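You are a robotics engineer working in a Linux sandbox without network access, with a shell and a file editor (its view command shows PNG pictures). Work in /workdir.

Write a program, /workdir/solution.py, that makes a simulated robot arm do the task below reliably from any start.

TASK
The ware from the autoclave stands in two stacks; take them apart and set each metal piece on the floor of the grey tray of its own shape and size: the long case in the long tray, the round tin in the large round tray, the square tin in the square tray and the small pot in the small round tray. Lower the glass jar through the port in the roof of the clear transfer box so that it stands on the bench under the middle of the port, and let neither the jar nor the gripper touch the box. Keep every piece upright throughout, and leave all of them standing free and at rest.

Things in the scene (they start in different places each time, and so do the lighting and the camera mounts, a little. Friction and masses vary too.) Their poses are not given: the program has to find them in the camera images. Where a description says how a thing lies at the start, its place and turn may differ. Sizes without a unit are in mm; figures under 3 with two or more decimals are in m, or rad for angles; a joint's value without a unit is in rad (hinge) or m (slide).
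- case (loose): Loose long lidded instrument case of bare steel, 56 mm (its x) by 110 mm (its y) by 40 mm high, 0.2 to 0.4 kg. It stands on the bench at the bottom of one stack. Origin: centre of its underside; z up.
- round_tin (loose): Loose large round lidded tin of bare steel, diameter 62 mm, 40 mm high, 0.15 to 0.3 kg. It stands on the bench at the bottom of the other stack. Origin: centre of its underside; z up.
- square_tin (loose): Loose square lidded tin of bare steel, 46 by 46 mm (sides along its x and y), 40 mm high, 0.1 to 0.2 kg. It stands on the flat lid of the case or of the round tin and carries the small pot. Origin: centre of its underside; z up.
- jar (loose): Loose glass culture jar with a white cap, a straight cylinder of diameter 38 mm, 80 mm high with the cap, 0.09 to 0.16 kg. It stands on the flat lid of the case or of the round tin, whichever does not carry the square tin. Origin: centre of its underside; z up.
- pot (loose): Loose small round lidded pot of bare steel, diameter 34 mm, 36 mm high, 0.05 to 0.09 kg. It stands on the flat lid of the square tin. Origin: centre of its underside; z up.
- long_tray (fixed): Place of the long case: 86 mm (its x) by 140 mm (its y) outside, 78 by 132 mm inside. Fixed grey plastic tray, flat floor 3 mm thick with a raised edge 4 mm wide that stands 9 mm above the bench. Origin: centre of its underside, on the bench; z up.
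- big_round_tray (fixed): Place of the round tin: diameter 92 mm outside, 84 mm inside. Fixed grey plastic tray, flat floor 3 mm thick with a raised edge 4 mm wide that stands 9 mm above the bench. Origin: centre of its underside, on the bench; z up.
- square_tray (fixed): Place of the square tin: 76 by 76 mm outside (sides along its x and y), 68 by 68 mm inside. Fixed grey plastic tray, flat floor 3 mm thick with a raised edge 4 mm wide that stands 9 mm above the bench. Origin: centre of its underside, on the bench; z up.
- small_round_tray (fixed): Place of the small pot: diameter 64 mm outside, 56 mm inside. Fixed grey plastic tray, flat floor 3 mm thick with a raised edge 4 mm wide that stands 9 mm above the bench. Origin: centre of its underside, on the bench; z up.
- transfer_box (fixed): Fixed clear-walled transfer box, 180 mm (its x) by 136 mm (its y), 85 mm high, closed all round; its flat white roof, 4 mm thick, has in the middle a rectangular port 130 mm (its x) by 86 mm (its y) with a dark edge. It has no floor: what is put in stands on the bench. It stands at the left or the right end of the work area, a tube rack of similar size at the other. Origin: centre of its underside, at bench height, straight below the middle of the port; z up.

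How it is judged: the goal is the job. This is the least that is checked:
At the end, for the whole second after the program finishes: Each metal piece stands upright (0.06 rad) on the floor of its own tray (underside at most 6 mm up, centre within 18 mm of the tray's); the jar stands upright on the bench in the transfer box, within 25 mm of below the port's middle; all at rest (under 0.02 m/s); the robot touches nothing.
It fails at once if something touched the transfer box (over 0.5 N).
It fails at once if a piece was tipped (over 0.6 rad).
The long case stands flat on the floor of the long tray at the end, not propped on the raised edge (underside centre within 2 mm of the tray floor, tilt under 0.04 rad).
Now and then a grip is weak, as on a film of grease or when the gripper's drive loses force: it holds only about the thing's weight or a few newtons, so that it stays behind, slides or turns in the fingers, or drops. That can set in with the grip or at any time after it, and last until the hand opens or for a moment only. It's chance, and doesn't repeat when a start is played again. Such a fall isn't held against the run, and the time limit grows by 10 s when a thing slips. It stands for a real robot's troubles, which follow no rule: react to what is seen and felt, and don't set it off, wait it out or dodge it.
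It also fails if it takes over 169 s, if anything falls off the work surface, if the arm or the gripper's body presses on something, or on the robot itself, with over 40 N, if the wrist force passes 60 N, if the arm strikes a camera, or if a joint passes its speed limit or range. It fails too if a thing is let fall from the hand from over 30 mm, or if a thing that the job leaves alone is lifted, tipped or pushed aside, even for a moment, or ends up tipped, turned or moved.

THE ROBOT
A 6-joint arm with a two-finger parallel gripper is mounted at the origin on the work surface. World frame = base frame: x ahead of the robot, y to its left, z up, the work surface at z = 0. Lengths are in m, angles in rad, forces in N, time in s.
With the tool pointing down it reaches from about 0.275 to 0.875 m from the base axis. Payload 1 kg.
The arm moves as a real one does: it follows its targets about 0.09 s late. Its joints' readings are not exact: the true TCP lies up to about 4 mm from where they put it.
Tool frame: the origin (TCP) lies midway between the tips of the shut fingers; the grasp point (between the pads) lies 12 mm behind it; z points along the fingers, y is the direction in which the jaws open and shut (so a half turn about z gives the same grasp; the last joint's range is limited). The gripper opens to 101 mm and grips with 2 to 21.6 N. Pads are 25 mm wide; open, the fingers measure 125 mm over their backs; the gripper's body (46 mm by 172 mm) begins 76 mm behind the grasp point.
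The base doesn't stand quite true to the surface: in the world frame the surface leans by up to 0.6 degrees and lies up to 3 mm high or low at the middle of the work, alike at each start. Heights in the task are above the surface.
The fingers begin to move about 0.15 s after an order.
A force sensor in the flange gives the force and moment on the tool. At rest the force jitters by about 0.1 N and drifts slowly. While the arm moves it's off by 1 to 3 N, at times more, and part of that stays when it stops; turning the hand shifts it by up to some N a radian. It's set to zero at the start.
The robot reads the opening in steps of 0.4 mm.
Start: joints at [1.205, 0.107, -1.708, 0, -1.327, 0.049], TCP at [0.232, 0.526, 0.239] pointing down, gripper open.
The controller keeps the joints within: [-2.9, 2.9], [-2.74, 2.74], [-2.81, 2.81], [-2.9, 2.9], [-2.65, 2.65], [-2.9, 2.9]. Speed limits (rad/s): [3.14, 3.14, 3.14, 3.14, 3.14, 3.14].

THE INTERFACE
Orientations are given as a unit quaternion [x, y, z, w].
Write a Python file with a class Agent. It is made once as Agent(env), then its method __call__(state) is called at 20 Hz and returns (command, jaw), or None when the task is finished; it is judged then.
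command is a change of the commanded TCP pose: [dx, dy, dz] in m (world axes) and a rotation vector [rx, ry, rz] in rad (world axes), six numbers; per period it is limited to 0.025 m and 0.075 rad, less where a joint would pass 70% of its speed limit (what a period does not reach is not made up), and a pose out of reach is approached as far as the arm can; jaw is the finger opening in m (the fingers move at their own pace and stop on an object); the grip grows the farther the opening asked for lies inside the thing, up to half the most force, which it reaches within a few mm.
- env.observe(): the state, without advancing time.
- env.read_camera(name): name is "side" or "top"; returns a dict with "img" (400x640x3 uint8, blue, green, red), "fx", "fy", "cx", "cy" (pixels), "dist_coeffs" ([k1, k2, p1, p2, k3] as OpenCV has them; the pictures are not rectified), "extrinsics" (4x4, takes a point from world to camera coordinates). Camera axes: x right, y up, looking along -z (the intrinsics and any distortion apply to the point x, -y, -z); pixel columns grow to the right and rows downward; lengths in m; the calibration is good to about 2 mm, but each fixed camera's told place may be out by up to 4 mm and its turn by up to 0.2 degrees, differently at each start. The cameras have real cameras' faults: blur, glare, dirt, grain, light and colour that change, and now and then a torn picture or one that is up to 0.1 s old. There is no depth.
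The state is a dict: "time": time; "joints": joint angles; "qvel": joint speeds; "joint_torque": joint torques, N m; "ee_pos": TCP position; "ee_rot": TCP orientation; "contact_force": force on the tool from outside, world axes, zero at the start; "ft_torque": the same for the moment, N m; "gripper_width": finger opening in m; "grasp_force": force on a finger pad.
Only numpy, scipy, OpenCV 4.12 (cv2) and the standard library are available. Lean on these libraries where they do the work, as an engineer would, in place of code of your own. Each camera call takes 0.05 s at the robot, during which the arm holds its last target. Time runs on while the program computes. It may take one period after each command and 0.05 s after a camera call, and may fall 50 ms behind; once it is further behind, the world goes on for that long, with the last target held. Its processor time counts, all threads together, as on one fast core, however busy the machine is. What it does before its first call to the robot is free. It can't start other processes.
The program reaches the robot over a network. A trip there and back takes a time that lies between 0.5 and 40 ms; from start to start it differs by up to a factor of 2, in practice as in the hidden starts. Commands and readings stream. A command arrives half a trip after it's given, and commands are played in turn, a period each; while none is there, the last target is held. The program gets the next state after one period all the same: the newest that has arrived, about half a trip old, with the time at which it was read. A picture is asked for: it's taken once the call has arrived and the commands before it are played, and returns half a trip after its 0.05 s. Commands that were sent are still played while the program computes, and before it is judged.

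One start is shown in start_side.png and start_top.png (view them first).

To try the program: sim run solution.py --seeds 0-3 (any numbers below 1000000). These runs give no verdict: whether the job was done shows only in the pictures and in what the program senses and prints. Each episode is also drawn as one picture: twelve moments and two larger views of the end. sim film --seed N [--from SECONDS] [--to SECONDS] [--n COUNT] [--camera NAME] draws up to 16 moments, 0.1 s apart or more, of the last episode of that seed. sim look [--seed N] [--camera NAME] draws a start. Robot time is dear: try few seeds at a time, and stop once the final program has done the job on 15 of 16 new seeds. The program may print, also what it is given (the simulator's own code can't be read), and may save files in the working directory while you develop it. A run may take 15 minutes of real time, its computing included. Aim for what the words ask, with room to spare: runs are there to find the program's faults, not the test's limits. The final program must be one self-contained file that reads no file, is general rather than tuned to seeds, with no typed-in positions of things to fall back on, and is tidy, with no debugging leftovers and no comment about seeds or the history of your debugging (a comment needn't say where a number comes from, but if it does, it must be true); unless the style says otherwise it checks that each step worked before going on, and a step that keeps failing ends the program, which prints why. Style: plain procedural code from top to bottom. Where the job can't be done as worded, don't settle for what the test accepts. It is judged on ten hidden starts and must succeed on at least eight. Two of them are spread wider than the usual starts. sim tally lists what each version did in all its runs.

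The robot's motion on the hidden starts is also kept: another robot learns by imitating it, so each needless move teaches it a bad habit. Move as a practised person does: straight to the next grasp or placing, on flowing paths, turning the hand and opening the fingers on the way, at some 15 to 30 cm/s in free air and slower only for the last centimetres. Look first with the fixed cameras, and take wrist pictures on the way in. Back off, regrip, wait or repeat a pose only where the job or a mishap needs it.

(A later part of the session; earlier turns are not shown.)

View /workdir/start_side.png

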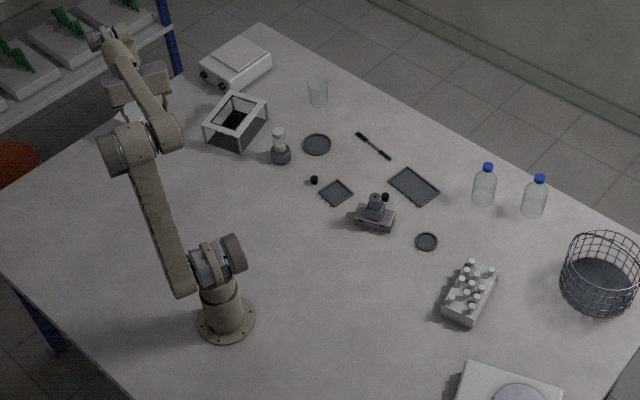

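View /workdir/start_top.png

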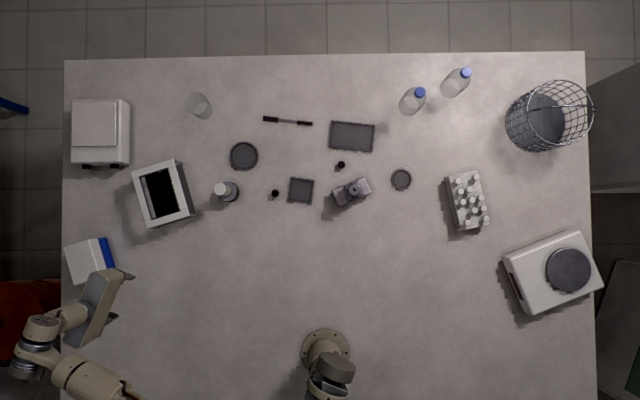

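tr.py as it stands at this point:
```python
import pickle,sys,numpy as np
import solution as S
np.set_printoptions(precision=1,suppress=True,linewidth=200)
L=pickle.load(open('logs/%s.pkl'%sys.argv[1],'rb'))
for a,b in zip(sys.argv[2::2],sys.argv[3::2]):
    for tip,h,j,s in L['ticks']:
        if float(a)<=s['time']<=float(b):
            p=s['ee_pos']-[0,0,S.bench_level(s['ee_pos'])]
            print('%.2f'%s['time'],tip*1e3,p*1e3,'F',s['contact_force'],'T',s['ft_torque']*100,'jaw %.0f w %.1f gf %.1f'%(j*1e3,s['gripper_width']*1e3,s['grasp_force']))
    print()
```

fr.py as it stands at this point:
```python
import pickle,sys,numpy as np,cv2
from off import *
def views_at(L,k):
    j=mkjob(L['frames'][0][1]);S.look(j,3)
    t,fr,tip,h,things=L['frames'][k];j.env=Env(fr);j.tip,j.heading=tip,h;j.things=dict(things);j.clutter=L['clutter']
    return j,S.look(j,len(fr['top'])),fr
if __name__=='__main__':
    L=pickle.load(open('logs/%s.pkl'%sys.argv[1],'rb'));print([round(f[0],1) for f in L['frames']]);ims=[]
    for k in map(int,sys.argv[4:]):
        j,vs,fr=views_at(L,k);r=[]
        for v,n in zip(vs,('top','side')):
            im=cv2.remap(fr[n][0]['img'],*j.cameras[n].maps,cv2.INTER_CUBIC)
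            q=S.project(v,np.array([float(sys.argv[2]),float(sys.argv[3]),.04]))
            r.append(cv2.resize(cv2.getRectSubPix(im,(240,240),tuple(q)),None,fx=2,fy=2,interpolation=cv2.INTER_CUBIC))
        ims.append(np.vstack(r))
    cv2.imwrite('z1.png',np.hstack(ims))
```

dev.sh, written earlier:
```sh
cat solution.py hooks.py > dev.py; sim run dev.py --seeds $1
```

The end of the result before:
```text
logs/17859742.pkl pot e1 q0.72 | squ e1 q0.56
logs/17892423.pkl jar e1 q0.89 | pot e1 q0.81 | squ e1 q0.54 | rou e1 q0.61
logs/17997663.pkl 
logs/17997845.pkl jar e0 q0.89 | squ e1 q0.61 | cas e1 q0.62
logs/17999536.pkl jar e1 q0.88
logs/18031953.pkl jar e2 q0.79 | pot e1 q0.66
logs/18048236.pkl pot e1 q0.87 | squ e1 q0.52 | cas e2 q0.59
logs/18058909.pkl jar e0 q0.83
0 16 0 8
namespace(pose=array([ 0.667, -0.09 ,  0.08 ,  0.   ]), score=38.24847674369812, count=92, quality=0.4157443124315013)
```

```bash
cd /workdir; time bash dev.sh 7-12
```

```text
seed 7: ran (31.69 s, 0.41 s of it while the program computed)
  peaks (forces smoothed over 0.04 s; joint_speed as a share of its limit): {'wrist_N': 5.39, 'joint_speed': 0.26}
  printed:
    3.99 grip 38: w 37.9 gf 10.8 [615.  293.5  78. ] -0.15 [ 0.   0.5 -0. ]
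    8.09    down from 1.0 at -0.2 push 3.3 w 37.9 gf 10.8 place heading 0.04 cost 0.4
    8.14    see pot q0.66 n42 d[ 2. -1.  0.]; pot q0.49 n134 d[-0.5  1.   0. ] 
    11.28 grip 34: w 33.8 gf 10.8 [670.5 -92.5  93. ] 0.04 [-0.1 -0.1 -0.3]
    13.53    down from 1.0 at -0.5 push 6.6 w 33.8 gf 10.8 place heading 0.04 cost 0.0
    13.57    see jar* q0.84 n99 d[ 0.  -0.5  0. ]; square_tin q0.38 n148 d[ 1. -2. -0.]; square_tin q0.37 n279 d[-0.5  0.   2.3] 
    16.41 grip 46: w 46.1 gf 10.7 [672.5 -93.   53. ] 0.36 [-0.1  0.2 -0.2]
    18.36    down from 1.0 at -0.2 push 4.2 w 46.1 gf 10.7 place heading 0.24 cost 0.3
    18.41    see pot* q0.83 n68 d[-0.5 -0.5  0. ]; round_tin q0.40 n158 d[0. 0. 0.]; round_tin q0.42 n263 d[0. 0. 0.] 
    20.89 grip 62: w 61.9 gf 10.8 [671.  -91.5  13. ] 0.24 [ 0.3  0.5 -0.1]
    22.69    down from 1.0 at -0.2 push 5.4 w 61.9 gf 10.8 place heading 0.24 cost 0.0
    22.74    see square_tin* q0.58 n126 d[ 0.5 -2.  -2.3]; case q0.57 n139 d[0.  0.5 0. ]; case q0.50 n370 d[0. 0. 0.] 
    26.27 grip 56: w 55.9 gf 10.8 [611.5 293.   13. ] 0.45 [0.5 0.6 0.2]
    28.52    down from 1.0 at 0.0 push 6.5 w 55.9 gf 10.8 place heading 0.02 cost 0.6
    28.57    see round_tin* q0.56 n155 d[0.5 0.5 0. ] 
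    30.25    see case* q0.50 n165 d[ 0.5 -2.5  0. ] 
    done
    logs/18354793.pkl
seed 8: ran (34.89 s, 0.42 s of it while the program computed)
  peaks (forces smoothed over 0.04 s; joint_speed as a share of its limit): {'wrist_N': 4.71, 'joint_speed': 0.32}
  printed:
    5.08 grip 38: w 37.9 gf 10.8 [ 599. -120.   78.] 0.11 [-0.   0.2 -0.1]
    8.68    down from 1.0 at 0.2 push 4.7 w 37.9 gf 10.8 place heading 0.06 cost 0.4
    8.72    see pot q0.75 n86 d[-0.5  0.5  0. ]; pot q0.74 n172 d[ 0.5 -0.5  0. ] 
    12.26 grip 34: w 33.8 gf 10.8 [463.  -25.5  93. ] 0.06 [ 0.1  0.3 -0.1]
    14.46    down from 1.0 at -0.2 push 3.9 w 33.8 gf 10.8 place heading 0.06 cost 0.0
    14.51    see jar* q0.69 n101 d[0.5 1.  0. ]; case q0.56 n254 d[-0.5 -0.5  0. ]; case q0.56 n496 d[0. 0. 0.] 
    18.14 grip 56: w 55.9 gf 10.8 [ 598. -121.   13.] -1.92 [0.2 0.4 0. ]
    20.59    down from 1.0 at 0.1 push 5.0 w 55.9 gf 10.8 place heading -3.18 cost 2.4
    20.64    see pot* q0.87 n51 d[-1.5  2.5  0. ]; square_tin q0.45 n144 d[ 4.5  0.  -5.7]; square_tin q0.36 n276 d[-0.5  0.   1.1] 
    23.73 grip 46: w 46.1 gf 10.7 [465.5 -25.   53. ] -3.48 [ 0.1  0.2 -0.1]
    26.07    down from 1.0 at -0.0 push 6.7 w 46.1 gf 10.7 place heading -3.06 cost 0.6
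    26.12    see case* q0.55 n254 d[ 4.5 -4.   0. ]; round_tin q0.53 n147 d[-2.5 -3.   0. ]; round_tin q0.54 n248 d[0. 1. 0.] 
    29.02 grip 62: w 61.9 gf 10.8 [461.5 -20.5  13. ] -3.06 [0.5 0.2 0. ]
    31.77    down from 1.0 at 0.3 push 4.9 w 61.9 gf 10.8 place heading -3.06 cost 0.0
    31.82    see square_tin* q0.50 n114 d[-1.   3.   2.3] 
    33.45    see round_tin* q0.54 n126 d[-1.  -1.5  0. ] 
    done
    logs/18363228.pkl
seed 9: ran (32.68 s, 0.33 s of it while the program computed)
  peaks (forces smoothed over 0.04 s; joint_speed as a share of its limit): {'wrist_N': 4.33, 'joint_speed': 0.3}
  printed:
    3.94 grip 38: w 37.9 gf 10.8 [571.5 219.5  78. ] 0.11 [0.2 0.5 0. ]
    6.79    down from 1.0 at 0.4 push 4.8 w 37.9 gf 10.8 place heading 0.26 cost 0.5
    6.84    see pot q0.60 n92 d[0. 0. 0.]; pot q0.61 n184 d[0. 0. 0.] 
    11.43 grip 34: w 33.8 gf 10.8 [ 563.  -209.5   93. ] 0.26 [0.1 0.2 0. ]
    13.47    down from 1.0 at -0.2 push 4.3 w 33.8 gf 10.8 place heading 0.26 cost 0.0
    13.53    see jar* q0.65 n73 d[-0.5  1.5  0. ]; square_tin q0.45 n99 d[-1.  -1.  -4.6]; square_tin q0.41 n228 d[0.  0.  1.1] 
    16.07 grip 46: w 46.1 gf 10.8 [ 565. -212.   53.] 0.40 [0.4 0.1 0.2]
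    18.72    down from 1.0 at 0.2 push 5.2 w 46.1 gf 10.8 place heading 0.13 cost 0.4
    18.77    see pot* q0.81 n92 d[-0.5 -1.   0. ]; case q0.49 n214 d[-1.  -1.  -1.1]; case q0.50 n449 d[0. 0. 0.] 
    21.31 grip 56: w 55.9 gf 10.8 [573.5 218.   13. ] 0.48 [0.7 0.7 0.1]
    23.61    down from 1.0 at -0.1 push 4.8 w 55.9 gf 10.8 place heading 0.15 cost 0.5
    23.66    see square_tin* q0.64 n78 d[-1.5  1.   1.1]; round_tin q0.44 n158 d[-0.5  0.5  0. ]; round_tin q0.51 n274 d[0.5 0.  0. ] 
    26.44 grip 62: w 61.9 gf 10.8 [ 567.5 -210.5   13. ] 0.15 [ 0.2  0.1 -0.1]
    29.49    down from 1.0 at 0.0 push 6.1 w 61.9 gf 10.8 place heading 0.15 cost 0.0
    29.54    see case* q0.61 n239 d[-1.  1.  0.] 
    31.23    see round_tin* q0.59 n134 d[0.  0.5 0. ] 
    done
    logs/18365532.pkl
seed 10: ran (33.54 s, 0.54 s of it while the program computed)
  peaks (forces smoothed over 0.04 s; joint_speed as a share of its limit): {'wrist_N': 6.73, 'joint_speed': 0.49}
  printed:
    5.42 grip 38: w 37.9 gf 10.8 [ 523.  -226.5   78. ] -0.15 [ 0.1  0.1 -0.1]
    9.82    down from 1.0 at 0.4 push 5.0 w 37.9 gf 10.8 place heading -0.06 cost 0.3
    9.88    see pot q0.68 n91 d[-0.5  0.5  0. ]; pot q0.68 n182 d[0.5 0.  0. ] 
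    13.43 grip 34: w 33.8 gf 10.8 [640.  142.5  93. ] -0.06 [-0.2  0.7 -0.2]
    15.62    down from 1.0 at -0.3 push 7.5 w 33.8 gf 10.8 place heading -0.06 cost 0.0
    15.68    see jar* q0.76 n60 d[0.5 0.5 0. ]; square_tin q0.38 n146 d[ 1.  -4.5  5.7]; square_tin q0.35 n266 d[ 1.5 -1.5  4.6] 
    18.38 grip 46: w 47.2 gf 10.4 [642.5 135.   53. ] -0.59 [-0.2  0.4 -0.1]
    20.53    down from 1.0 at -0.1 push 6.3 w 47.2 gf 10.4 place heading -1.37 cost 1.1
    20.58    see pot* q0.83 n90 d[ 0.  -1.5  0. ]; round_tin q0.59 n79 d[-1.5  1.   0. ]; round_tin q0.60 n182 d[ 0.5 -1.   0. ] 
    23.08 grip 62: w 61.9 gf 10.8 [645.5 138.   13. ] -1.37 [-0.1  0.4 -0.1]
    25.38    down from 1.0 at -0.8 push 6.1 w 61.9 gf 10.8 place heading -1.37 cost 0.0
    25.43    see square_tin* q0.54 n146 d[ 6.   0.5 -2.3]; case q0.66 n252 d[0. 0. 0.]; case q0.65 n478 d[0. 0. 0.] 
    28.53 grip 56: w 55.9 gf 10.8 [ 520.5 -228.    13. ] -0.54 [ 0.6 -0.1  0.1]
    30.33    down from 1.0 at 4.5 push 9.9 w 55.9 gf 10.8 place heading 0.22 cost 1.3
    30.38    see round_tin* q0.67 n128 d[0.  0.5 0. ] 
    32.08    see case* q0.65 n236 d[-5.   7.5  0. ] 
    done
    logs/18366859.pkl
seed 11: ran (33.44 s, 0.33 s of it while the program computed)
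  peaks (forces smoothed over 0.04 s; joint_speed as a share of its limit): {'wrist_N': 3.95, 'joint_speed': 0.29}
  printed:
    5.22 grip 38: w 37.9 gf 10.8 [ 543. -233.   78.] -0.15 [ 0.1  0.2 -0.1]
    7.97    down from 1.0 at 0.2 push 5.6 w 37.9 gf 10.8 place heading -0.07 cost 0.2
    8.03    see pot q0.43 n37 d[ 2.  -2.5  0. ]; pot q0.58 n123 d[0.  0.5 0. ] 
    11.61 grip 34: w 33.8 gf 10.8 [456. -45.  93.] -0.07 [ 0.1  0.3 -0.1]
    14.36    down from 1.0 at -0.1 push 4.6 w 33.8 gf 10.8 place heading -0.07 cost 0.0
    14.41    see jar* q0.83 n105 d[ 1.5 -0.5  0. ]; square_tin q0.44 n144 d[-5.  -4.  -6.9]; square_tin q0.37 n275 d[0.  0.  1.1] 
    17.69 grip 46: w 46.1 gf 10.8 [452.5 -45.5  53. ] 0.22 [ 0.3  0.2 -0. ]
    19.74    down from 1.0 at -0.1 push 5.0 w 46.1 gf 10.8 place heading 0.02 cost 0.4
    19.79    see pot* q0.73 n94 d[-1.   1.5  0. ]; round_tin q0.48 n150 d[-3.  -2.5  0. ]; round_tin q0.50 n259 d[0.  0.5 0. ] 
    22.38 grip 62: w 61.9 gf 10.8 [451.5 -45.5  13. ] 0.02 [0.5 0.1 0. ]
    24.48    down from 1.0 at 0.0 push 4.9 w 61.9 gf 10.8 place heading 0.02 cost 0.0
    24.53    see square_tin* q0.57 n146 d[0. 3. 0.]; case q0.50 n205 d[ 6.   2.  -1.1]; case q0.48 n441 d[ 0.  -0.5  0. ] 
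    27.07 grip 56: w 55.9 gf 10.8 [ 551. -229.   13.] 0.24 [-0.   0.2  0.1]
    30.27    down from 1.0 at 0.2 push 6.2 w 55.9 gf 10.7 place heading 0.15 cost 0.2
    30.32    see round_tin* q0.60 n158 d[0.  0.5 0. ] 
    32.00    see case* q0.55 n199 d[-2.   1.5  1.1] 
    done
    logs/18440636.pkl
seed 12: ran (38.59 s, 0.34 s of it while the program computed)
  peaks (forces smoothed over 0.04 s; joint_speed as a share of its limit): {'wrist_N': 9.21, 'joint_speed': 0.51}
  printed:
    4.73 grip 38: w 37.9 gf 10.8 [534.5 -73.   78. ] 0.11 [ 0.2  0.2 -0.1]
    8.58    down from 1.0 at 0.5 push 4.8 w 37.9 gf 10.8 place heading 0.06 cost 0.4
    8.63    see pot q0.66 n92 d[0. 0. 0.]; pot q0.67 n184 d[0. 0. 0.] 
    13.77 grip 34: w 33.8 gf 10.8 [ 632.5 -322.    93. ] 0.06 [ 0.2  0.4 -0.1]
    16.92    down from 1.0 at -0.3 push 8.3 w 33.8 gf 10.8 place heading 0.06 cost 0.0
    16.97    see jar* q0.84 n46 d[-1. -3.  0.]; square_tin q0.45 n150 d[-1.5 -0.5  2.3]; square_tin q0.40 n275 d[0. 0. 0.] 
    20.65 grip 46: w 46.1 gf 10.8 [ 635. -323.   53.] -0.46 [ 0.2  0.2 -0. ]
    23.70    down from 1.0 at -0.2 push 11.7 w 46.1 gf 10.8 place heading -0.15 cost 0.6
    23.75    see pot* q1.10 n40 d[-0.5 -2.5  0. ]; round_tin q0.53 n161 d[-2.  -0.5  0. ]; round_tin q0.49 n268 d[2. 1. 0.] 
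    27.33 grip 62: w 61.9 gf 10.8 [ 636. -319.   13.] -0.67 [ 0.2 -0.  -0. ]
    29.43    down from 1.0 at -0.1 push 5.2 w 61.9 gf 10.8 place heading -0.67 cost 0.3
    29.48    see square_tin* q0.51 n122 d[0.5 1.5 0. ]; case q0.50 n218 d[0.5 0.  0. ]; case q0.52 n434 d[-0.5  0.   0. ] 
    32.72 grip 56: w 55.9 gf 10.8 [537. -74.  13.] -2.13 [ 0.2  0.2 -0. ]
    35.47    down from 1.0 at 0.2 push 6.3 w 55.9 gf 10.8 place heading -3.16 cost 1.9
    35.52    see round_tin* q0.58 n156 d[-1.5 -1.   0. ] 
    37.15    see case* q0.53 n200 d[ 1.   1.5 -1.1] 
    done
    logs/18451584.pkl
seed 7 drawn, picture: /workdir/pics/film_41_7.png
seed 8 drawn, picture: /workdir/pics/film_41_8.png
seed 9 drawn, picture: /workdir/pics/film_41_9.png
seed 10 drawn, picture: /workdir/pics/film_41_10.png
seed 11 drawn, picture: /workdir/pics/film_41_11.png
seed 12 drawn, picture: /workdir/pics/film_41_12.png
6 run

real	3m9.649s
user	0m0.054s
sys	0m0.041s
```

```bash
cd /workdir; python3 tr.py 18366859 28.0 30.8 18.0 18.8; python3 fr.py 18366859 .405 -.28 5 6 0; cp z1.png z2.png;  python3 fr.py 18366859 .64 .14 0 1 2 3
```

View /workdir/z2.png

View /workdir/z1.png

```text
28.03 [ 520.5 -228.    13. ] [ 520.8 -228.2   15.4] F [-0.6 -0.3 -0.2] T [-3.7  1.7 -0.6] jaw 82 w 82.1 gf 0.0
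28.08 [ 520.5 -228.    13. ] [ 520.6 -228.1   14. ] F [ 0.3  0.1 -0.2] T [-4.1  1.6  0.6] jaw 42 w 82.1 gf 0.0
28.13 [ 520.5 -228.    13. ] [ 520.5 -227.9   13.1] F [-0.3 -0.2  0.4] T [-4.3  0.3  1. ] jaw 42 w 82.1 gf 0.0
28.18 [ 520.5 -228.    13. ] [ 520.5 -227.9   12.9] F [0.1 0.1 0.7] T [-4.6  0.7  1. ] jaw 42 w 82.1 gf 0.0
28.23 [ 520.5 -228.    13. ] [ 520.7 -228.    13.2] F [-0.2  0.3  0.8] T [-6.3  2.3  0.7] jaw 42 w 81.0 gf 0.0
28.28 [ 520.5 -228.    13. ] [ 521.  -228.1   13.3] F [0.3 0.1 0.7] T [-3.6 -2.   0.9] jaw 42 w 76.1 gf 0.0
28.33 [ 520.5 -228.    13. ] [ 520.9 -228.    13.2] F [ 0.1 -0.2  0.5] T [-4.3  1.4  2.1] jaw 42 w 69.8 gf 0.0
28.38 [ 520.5 -228.    13. ] [ 520.6 -227.9   13. ] F [-0.1  0.5 -0.2] T [-4.4  1.4  1. ] jaw 42 w 63.0 gf 0.0
28.43 [ 520.5 -228.    13. ] [ 521.5 -228.3   13.1] F [ 0.6  0.5 -0.7] T [ -7.8 -10.6  -0.6] jaw 42 w 55.9 gf 0.7
28.48 [ 520.5 -228.    13. ] [ 521.1 -228.1   13.1] F [ 0.1 -0.3 -1.3] T [-11.7  -6.2  -1.6] jaw 42 w 55.9 gf 10.8
28.53 [ 520.5 -228.    13. ] [ 521.1 -228.1   13.1] F [-0.4  0.6  1.9] T [-3.2 -7.7 -0. ] jaw 42 w 55.9 gf 10.8
28.58 [ 520.5 -228.    13.7] [ 521.1 -228.1   13.1] F [0.  0.3 0.6] T [-9.1 -8.1 -0.2] jaw 42 w 55.9 gf 10.8
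28.63 [ 520.5 -228.    14.9] [ 521.1 -228.1   13.1] F [-0.2  0.3  0.9] T [-4.1 -9.3 -0.9] jaw 42 w 55.9 gf 10.8
28.68 [ 520.5 -228.    16.7] [ 521.1 -228.1   13.1] F [ 0.5 -0.4 -1. ] T [-12.8 -18.3  -1.4] jaw 42 w 55.9 gf 10.8
28.73 [ 520.5 -228.    18.9] [ 520.  -227.6   13.2] F [ 0.3  0.  -2.1] T [ -5.2 -12.4   0.5] jaw 42 w 55.9 gf 10.8
28.78 [ 520.5 -228.    21.5] [ 517.8 -226.7   13.5] F [-0.3 -0.1 -3.6] T [-2.6  2.7  0.5] jaw 42 w 55.9 gf 10.8
28.83 [ 520.5 -228.    24.7] [ 516.2 -226.1   14.4] F [-0.5  0.3 -3.7] T [-0.4  8.2 -0.3] jaw 42 w 55.9 gf 10.8
28.88 [ 520.4 -228.    28.6] [ 516.3 -226.1   16.9] F [ 0.2  0.2 -4.1] T [ 0.6  4.5 -0.1] jaw 42 w 55.9 gf 10.8
28.93 [ 520.1 -228.2   33.4] [ 517.1 -226.5   20.8] F [-0.1  0.1 -3.9] T [-4.4 -0.9 -0.1] jaw 42 w 55.9 gf 10.8
28.98 [ 519.2 -228.6   39.1] [ 517.7 -226.7   25.7] F [-0.2 -0.2 -2.2] T [1.2 4.5 0.2] jaw 42 w 55.9 gf 10.8
29.03 [ 517.5 -229.3   45.9] [ 518.2 -226.9   30.7] F [ 1.  -0.4 -5.3] T [-2.7 -6.3 -0.5] jaw 42 w 55.9 gf 10.8
29.08 [ 513.9 -230.9   53.5] [ 517.3 -226.8   36.5] F [ 1.   0.1 -4.9] T [ 5.  -3.   0.6] jaw 42 w 55.9 gf 10.8
29.13 [ 508.  -233.5   60.5] [ 515.7 -227.5   43.6] F [ 1.6  0.6 -5.1] T [ 7.1  0.8 -0.3] jaw 42 w 55.9 gf 10.8
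29.18 [ 500.3 -236.9   65.3] [ 513.9 -229.6   52. ] F [ 0.1 -0.2 -3.9] T [ 5.  -9.8 -2.9] jaw 42 w 55.9 gf 10.8
29.23 [ 492.4 -240.4   67.9] [ 510.4 -233.    60.8] F [-0.1  0.7 -3.3] T [ 4.7 -8.4 -1.4] jaw 42 w 55.9 gf 10.8
29.28 [ 484.3 -243.9   68.9] [ 504.6 -237.1   67.9] F [-1.8  0.2 -2.4] T [-2.3 -7.1 -3.6] jaw 42 w 55.9 gf 10.8
29.33 [ 475.9 -247.6   68.9] [ 497.2 -241.1   71.5] F [-0.6  0.2 -2.5] T [-4.  -4.3 -0.1] jaw 42 w 55.9 gf 10.8
29.38 [ 467.6 -251.3   68.6] [ 488.3 -244.4   72.3] F [ 0.7  0.1 -2.1] T [-7.4 -3.9  0.7] jaw 42 w 55.9 gf 10.8
29.43 [ 459.4 -254.9   68.4] [ 478.4 -247.4   71.6] F [ 1.5  1.1 -3.2] T [ 0.6  3.6 -2.6] jaw 42 w 55.9 gf 10.8
29.48 [ 451.2 -258.5   68.2] [ 469.  -250.7   70.6] F [ 1.2  0.9 -3.1] T [-1.9  6.6 -0.7] jaw 42 w 55.9 gf 10.8
29.53 [ 442.8 -262.2   68. ] [ 460.5 -254.3   70. ] F [ 0.7 -1.1 -3.8] T [-0.6  6.2  1.1] jaw 42 w 55.9 gf 10.8
29.58 [ 434.6 -265.8   67. ] [ 452.6 -258.    70. ] F [ 0.  -1.7 -4.2] T [-0.5  0.8 -3.1] jaw 42 w 55.9 gf 10.8
29.63 [ 426.6 -269.3   64.7] [ 444.7 -262.    70.1] F [-0.  -1.4 -4. ] T [-0.2  1.9 -2.2] jaw 42 w 55.9 gf 10.8
29.68 [ 418.7 -272.8   60.3] [ 436.9 -266.    69.6] F [-1.3  0.1 -4. ] T [-0.5  3.6 -2.2] jaw 42 w 55.9 gf 10.8
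29.73 [ 412.  -275.8   53.7] [ 429.4 -269.8   67.8] F [-0.1 -1.9 -3. ] T [ 0.8  3.4 -1.9] jaw 42 w 55.9 gf 10.8
29.78 [ 407.6 -277.7   45.7] [ 422.2 -273.6   64.2] F [-1.3 -1.2 -1.2] T [-2.9  5.2 -1. ] jaw 42 w 55.9 gf 10.8
29.83 [ 405.3 -278.7   38.7] [ 415.5 -276.9   58.2] F [-1.5 -2.  -1.2] T [-8.8  9.4 -3.8] jaw 42 w 55.9 gf 10.8
29.88 [ 404.2 -279.2   32.9] [ 410.2 -278.8   50.5] F [-1.1 -1.5 -1.9] T [-9.4  8.5 -4. ] jaw 42 w 55.9 gf 10.8
29.93 [ 403.7 -279.4   28.4] [ 406.4 -279.1   42.5] F [-0.7 -1.6 -3.4] T [-4.   6.7 -3.3] jaw 42 w 55.9 gf 10.8
29.98 [ 403.6 -279.5   24.8] [ 404.4 -279.1   35.6] F [-1.4 -1.6 -2.3] T [ 1.1  7.  -5. ] jaw 42 w 55.9 gf 10.8
30.03 [ 403.5 -279.5   22. ] [ 403.9 -279.4   30.4] F [-0.7 -1.6 -1.5] T [-2.3  2.7 -4.5] jaw 42 w 55.9 gf 10.8
30.08 [ 403.5 -279.5   19.8] [ 404.2 -279.7   26.6] F [-0.3 -1.1 -3.6] T [-0.5 -0.1 -3.5] jaw 42 w 55.9 gf 10.8
30.13 [ 403.5 -279.5   18.1] [ 404.7 -279.9   23.7] F [ 0.6 -1.1 -3.4] T [-1.3 -3.4 -3.8] jaw 42 w 55.9 gf 10.8
30.18 [ 403.5 -279.5   17. ] [ 404.8 -280.    21.3] F [ 0.6 -1.8 -1.2] T [ 5.4 -9.1 -5. ] jaw 42 w 55.9 gf 10.8
30.23 [ 403.5 -279.5   16.3] [ 404.9 -280.3   20.5] F [-0.7 -1.6  4.1] T [36.9  2.1 -0.9] jaw 42 w 55.9 gf 10.8
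30.28 [ 403.5 -279.5   15.6] [ 405.5 -280.5   20.5] F [-1.1 -1.   6.1] T [33.9 17.7  0.7] jaw 42 w 55.9 gf 10.8
30.33 [ 403.5 -279.5   20.5] [ 405.9 -280.8   20.5] F [-2.4  0.   6.8] T [50.7 28.3  1.9] jaw 42 w 55.9 gf 10.8
30.38 [ 403.5 -279.5   20.5] [ 406.2 -281.    20.5] F [-1.2 -1.   4.3] T [31.7 13.6  1.7] jaw 70 w 55.9 gf 10.8
30.58 [ 403.5 -279.5   20.5] [ 404.4 -279.8   20.6] F [ 0.5 -1.7 -0.1] T [-0.5  0.6 -1.5] jaw 70 w 61.9 gf 0.0
30.63 [ 403.5 -279.5   20.5] [ 404.4 -279.8   20.5] F [ 0.3 -1.2  0.1] T [-0.9  0.3 -4.7] jaw 70 w 66.8 gf 0.0
30.68 [ 403.5 -279.5   20.5] [ 404.  -279.6   20.4] F [-0.1 -1.2  0.1] T [ 0.2  2.6 -4.9] jaw 70 w 69.0 gf 0.0
30.73 [ 403.5 -279.5   21.2] [ 403.7 -279.5   20.2] F [-0.2 -1.5  0.1] T [-0.2 -0.5 -4. ] jaw 70 w 69.8 gf 0.0
30.78 [ 403.5 -279.5   22.4] [ 403.5 -279.4   20.1] F [-0.  -1.6  0.1] T [ 0.4 -1.  -4.7] jaw 70 w 69.8 gf 0.0

18.03 [642.5 135.   53. ] [642.3 135.3  52.9] F [-0.4 -0.3 -0.1] T [-3.5 -0.6  0.4] jaw 32 w 72.0 gf 0.0
18.08 [642.5 135.   53. ] [642.5 135.5  53.2] F [-0.4  0.   0. ] T [-1.   1.1 -1.1] jaw 32 w 70.9 gf 0.0
18.13 [642.5 135.   53. ] [642.9 135.4  53.5] F [-0.4  0.   0.2] T [-2.2 -2.1 -2.9] jaw 32 w 66.4 gf 0.0
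18.18 [642.5 135.   53. ] [642.9 135.4  53.4] F [-0.5 -0.1 -0. ] T [-1.7  1.3 -1.6] jaw 32 w 60.0 gf 0.0
18.23 [642.5 135.   53. ] [642.5 135.4  53.1] F [-0.4 -0.3 -0.1] T [-1.9  2.9 -1.6] jaw 32 w 52.9 gf 0.0
18.28 [642.5 135.   53. ] [642.1 135.4  52.9] F [-0.4 -0.1  0.9] T [-1.5 12.9 -0.7] jaw 32 w 47.2 gf 10.4
18.33 [642.5 135.   53. ] [642.3 135.4  52.9] F [-0.4  0.3  0.2] T [-0.5 10.1 -0.4] jaw 32 w 47.2 gf 10.4
18.38 [642.5 135.   53. ] [642.3 135.4  52.9] F [-0.5  0.4  0.3] T [-0.4  7.4 -0.4] jaw 32 w 47.2 gf 10.4
18.43 [642.5 135.   53.7] [642.3 135.4  52.9] F [-0.6  0.3  0.8] T [-1.9  9.3 -0.7] jaw 32 w 47.2 gf 10.4
18.48 [642.5 135.   54.9] [642.3 135.4  52.9] F [-0.8  0.3  0.2] T [ 2.2  7.1 -0.9] jaw 32 w 47.2 gf 10.4
18.53 [642.5 135.   56.6] [642.3 135.4  52.9] F [-0.1  0.  -0. ] T [-2.   0.2  0.8] jaw 32 w 47.2 gf 10.5
18.58 [642.5 135.   58.8] [641.8 135.2  52.9] F [ 0.1  0.7 -1.7] T [-1.3 -6.9 -1.1] jaw 32 w 47.2 gf 10.5
18.63 [642.5 135.   61.3] [640.1 134.8  53.2] F [-0.7  0.2 -3.1] T [-3.2  3.   0.5] jaw 32 w 47.2 gf 10.4
18.68 [642.5 135.   64.5] [639.2 134.6  54.4] F [-0.4 -0.  -3. ] T [-2.5  3.8 -0.8] jaw 32 w 47.2 gf 10.4
18.73 [642.5 134.9  68.3] [639.3 134.7  57. ] F [-0.7  0.5 -3.7] T [-1.3  2.7  1.3] jaw 32 w 47.2 gf 10.4
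18.78 [642.4 134.6  72.9] [639.7 134.8  60.8] F [-1.3  0.2 -3.3] T [-1.2  2.2 -0.4] jaw 32 w 47.2 gf 10.4

[0.0, 9.9, 15.7, 20.6, 25.4, 30.4, 32.1]
[0.0, 9.9, 15.7, 20.6, 25.4, 30.4, 32.1]
```

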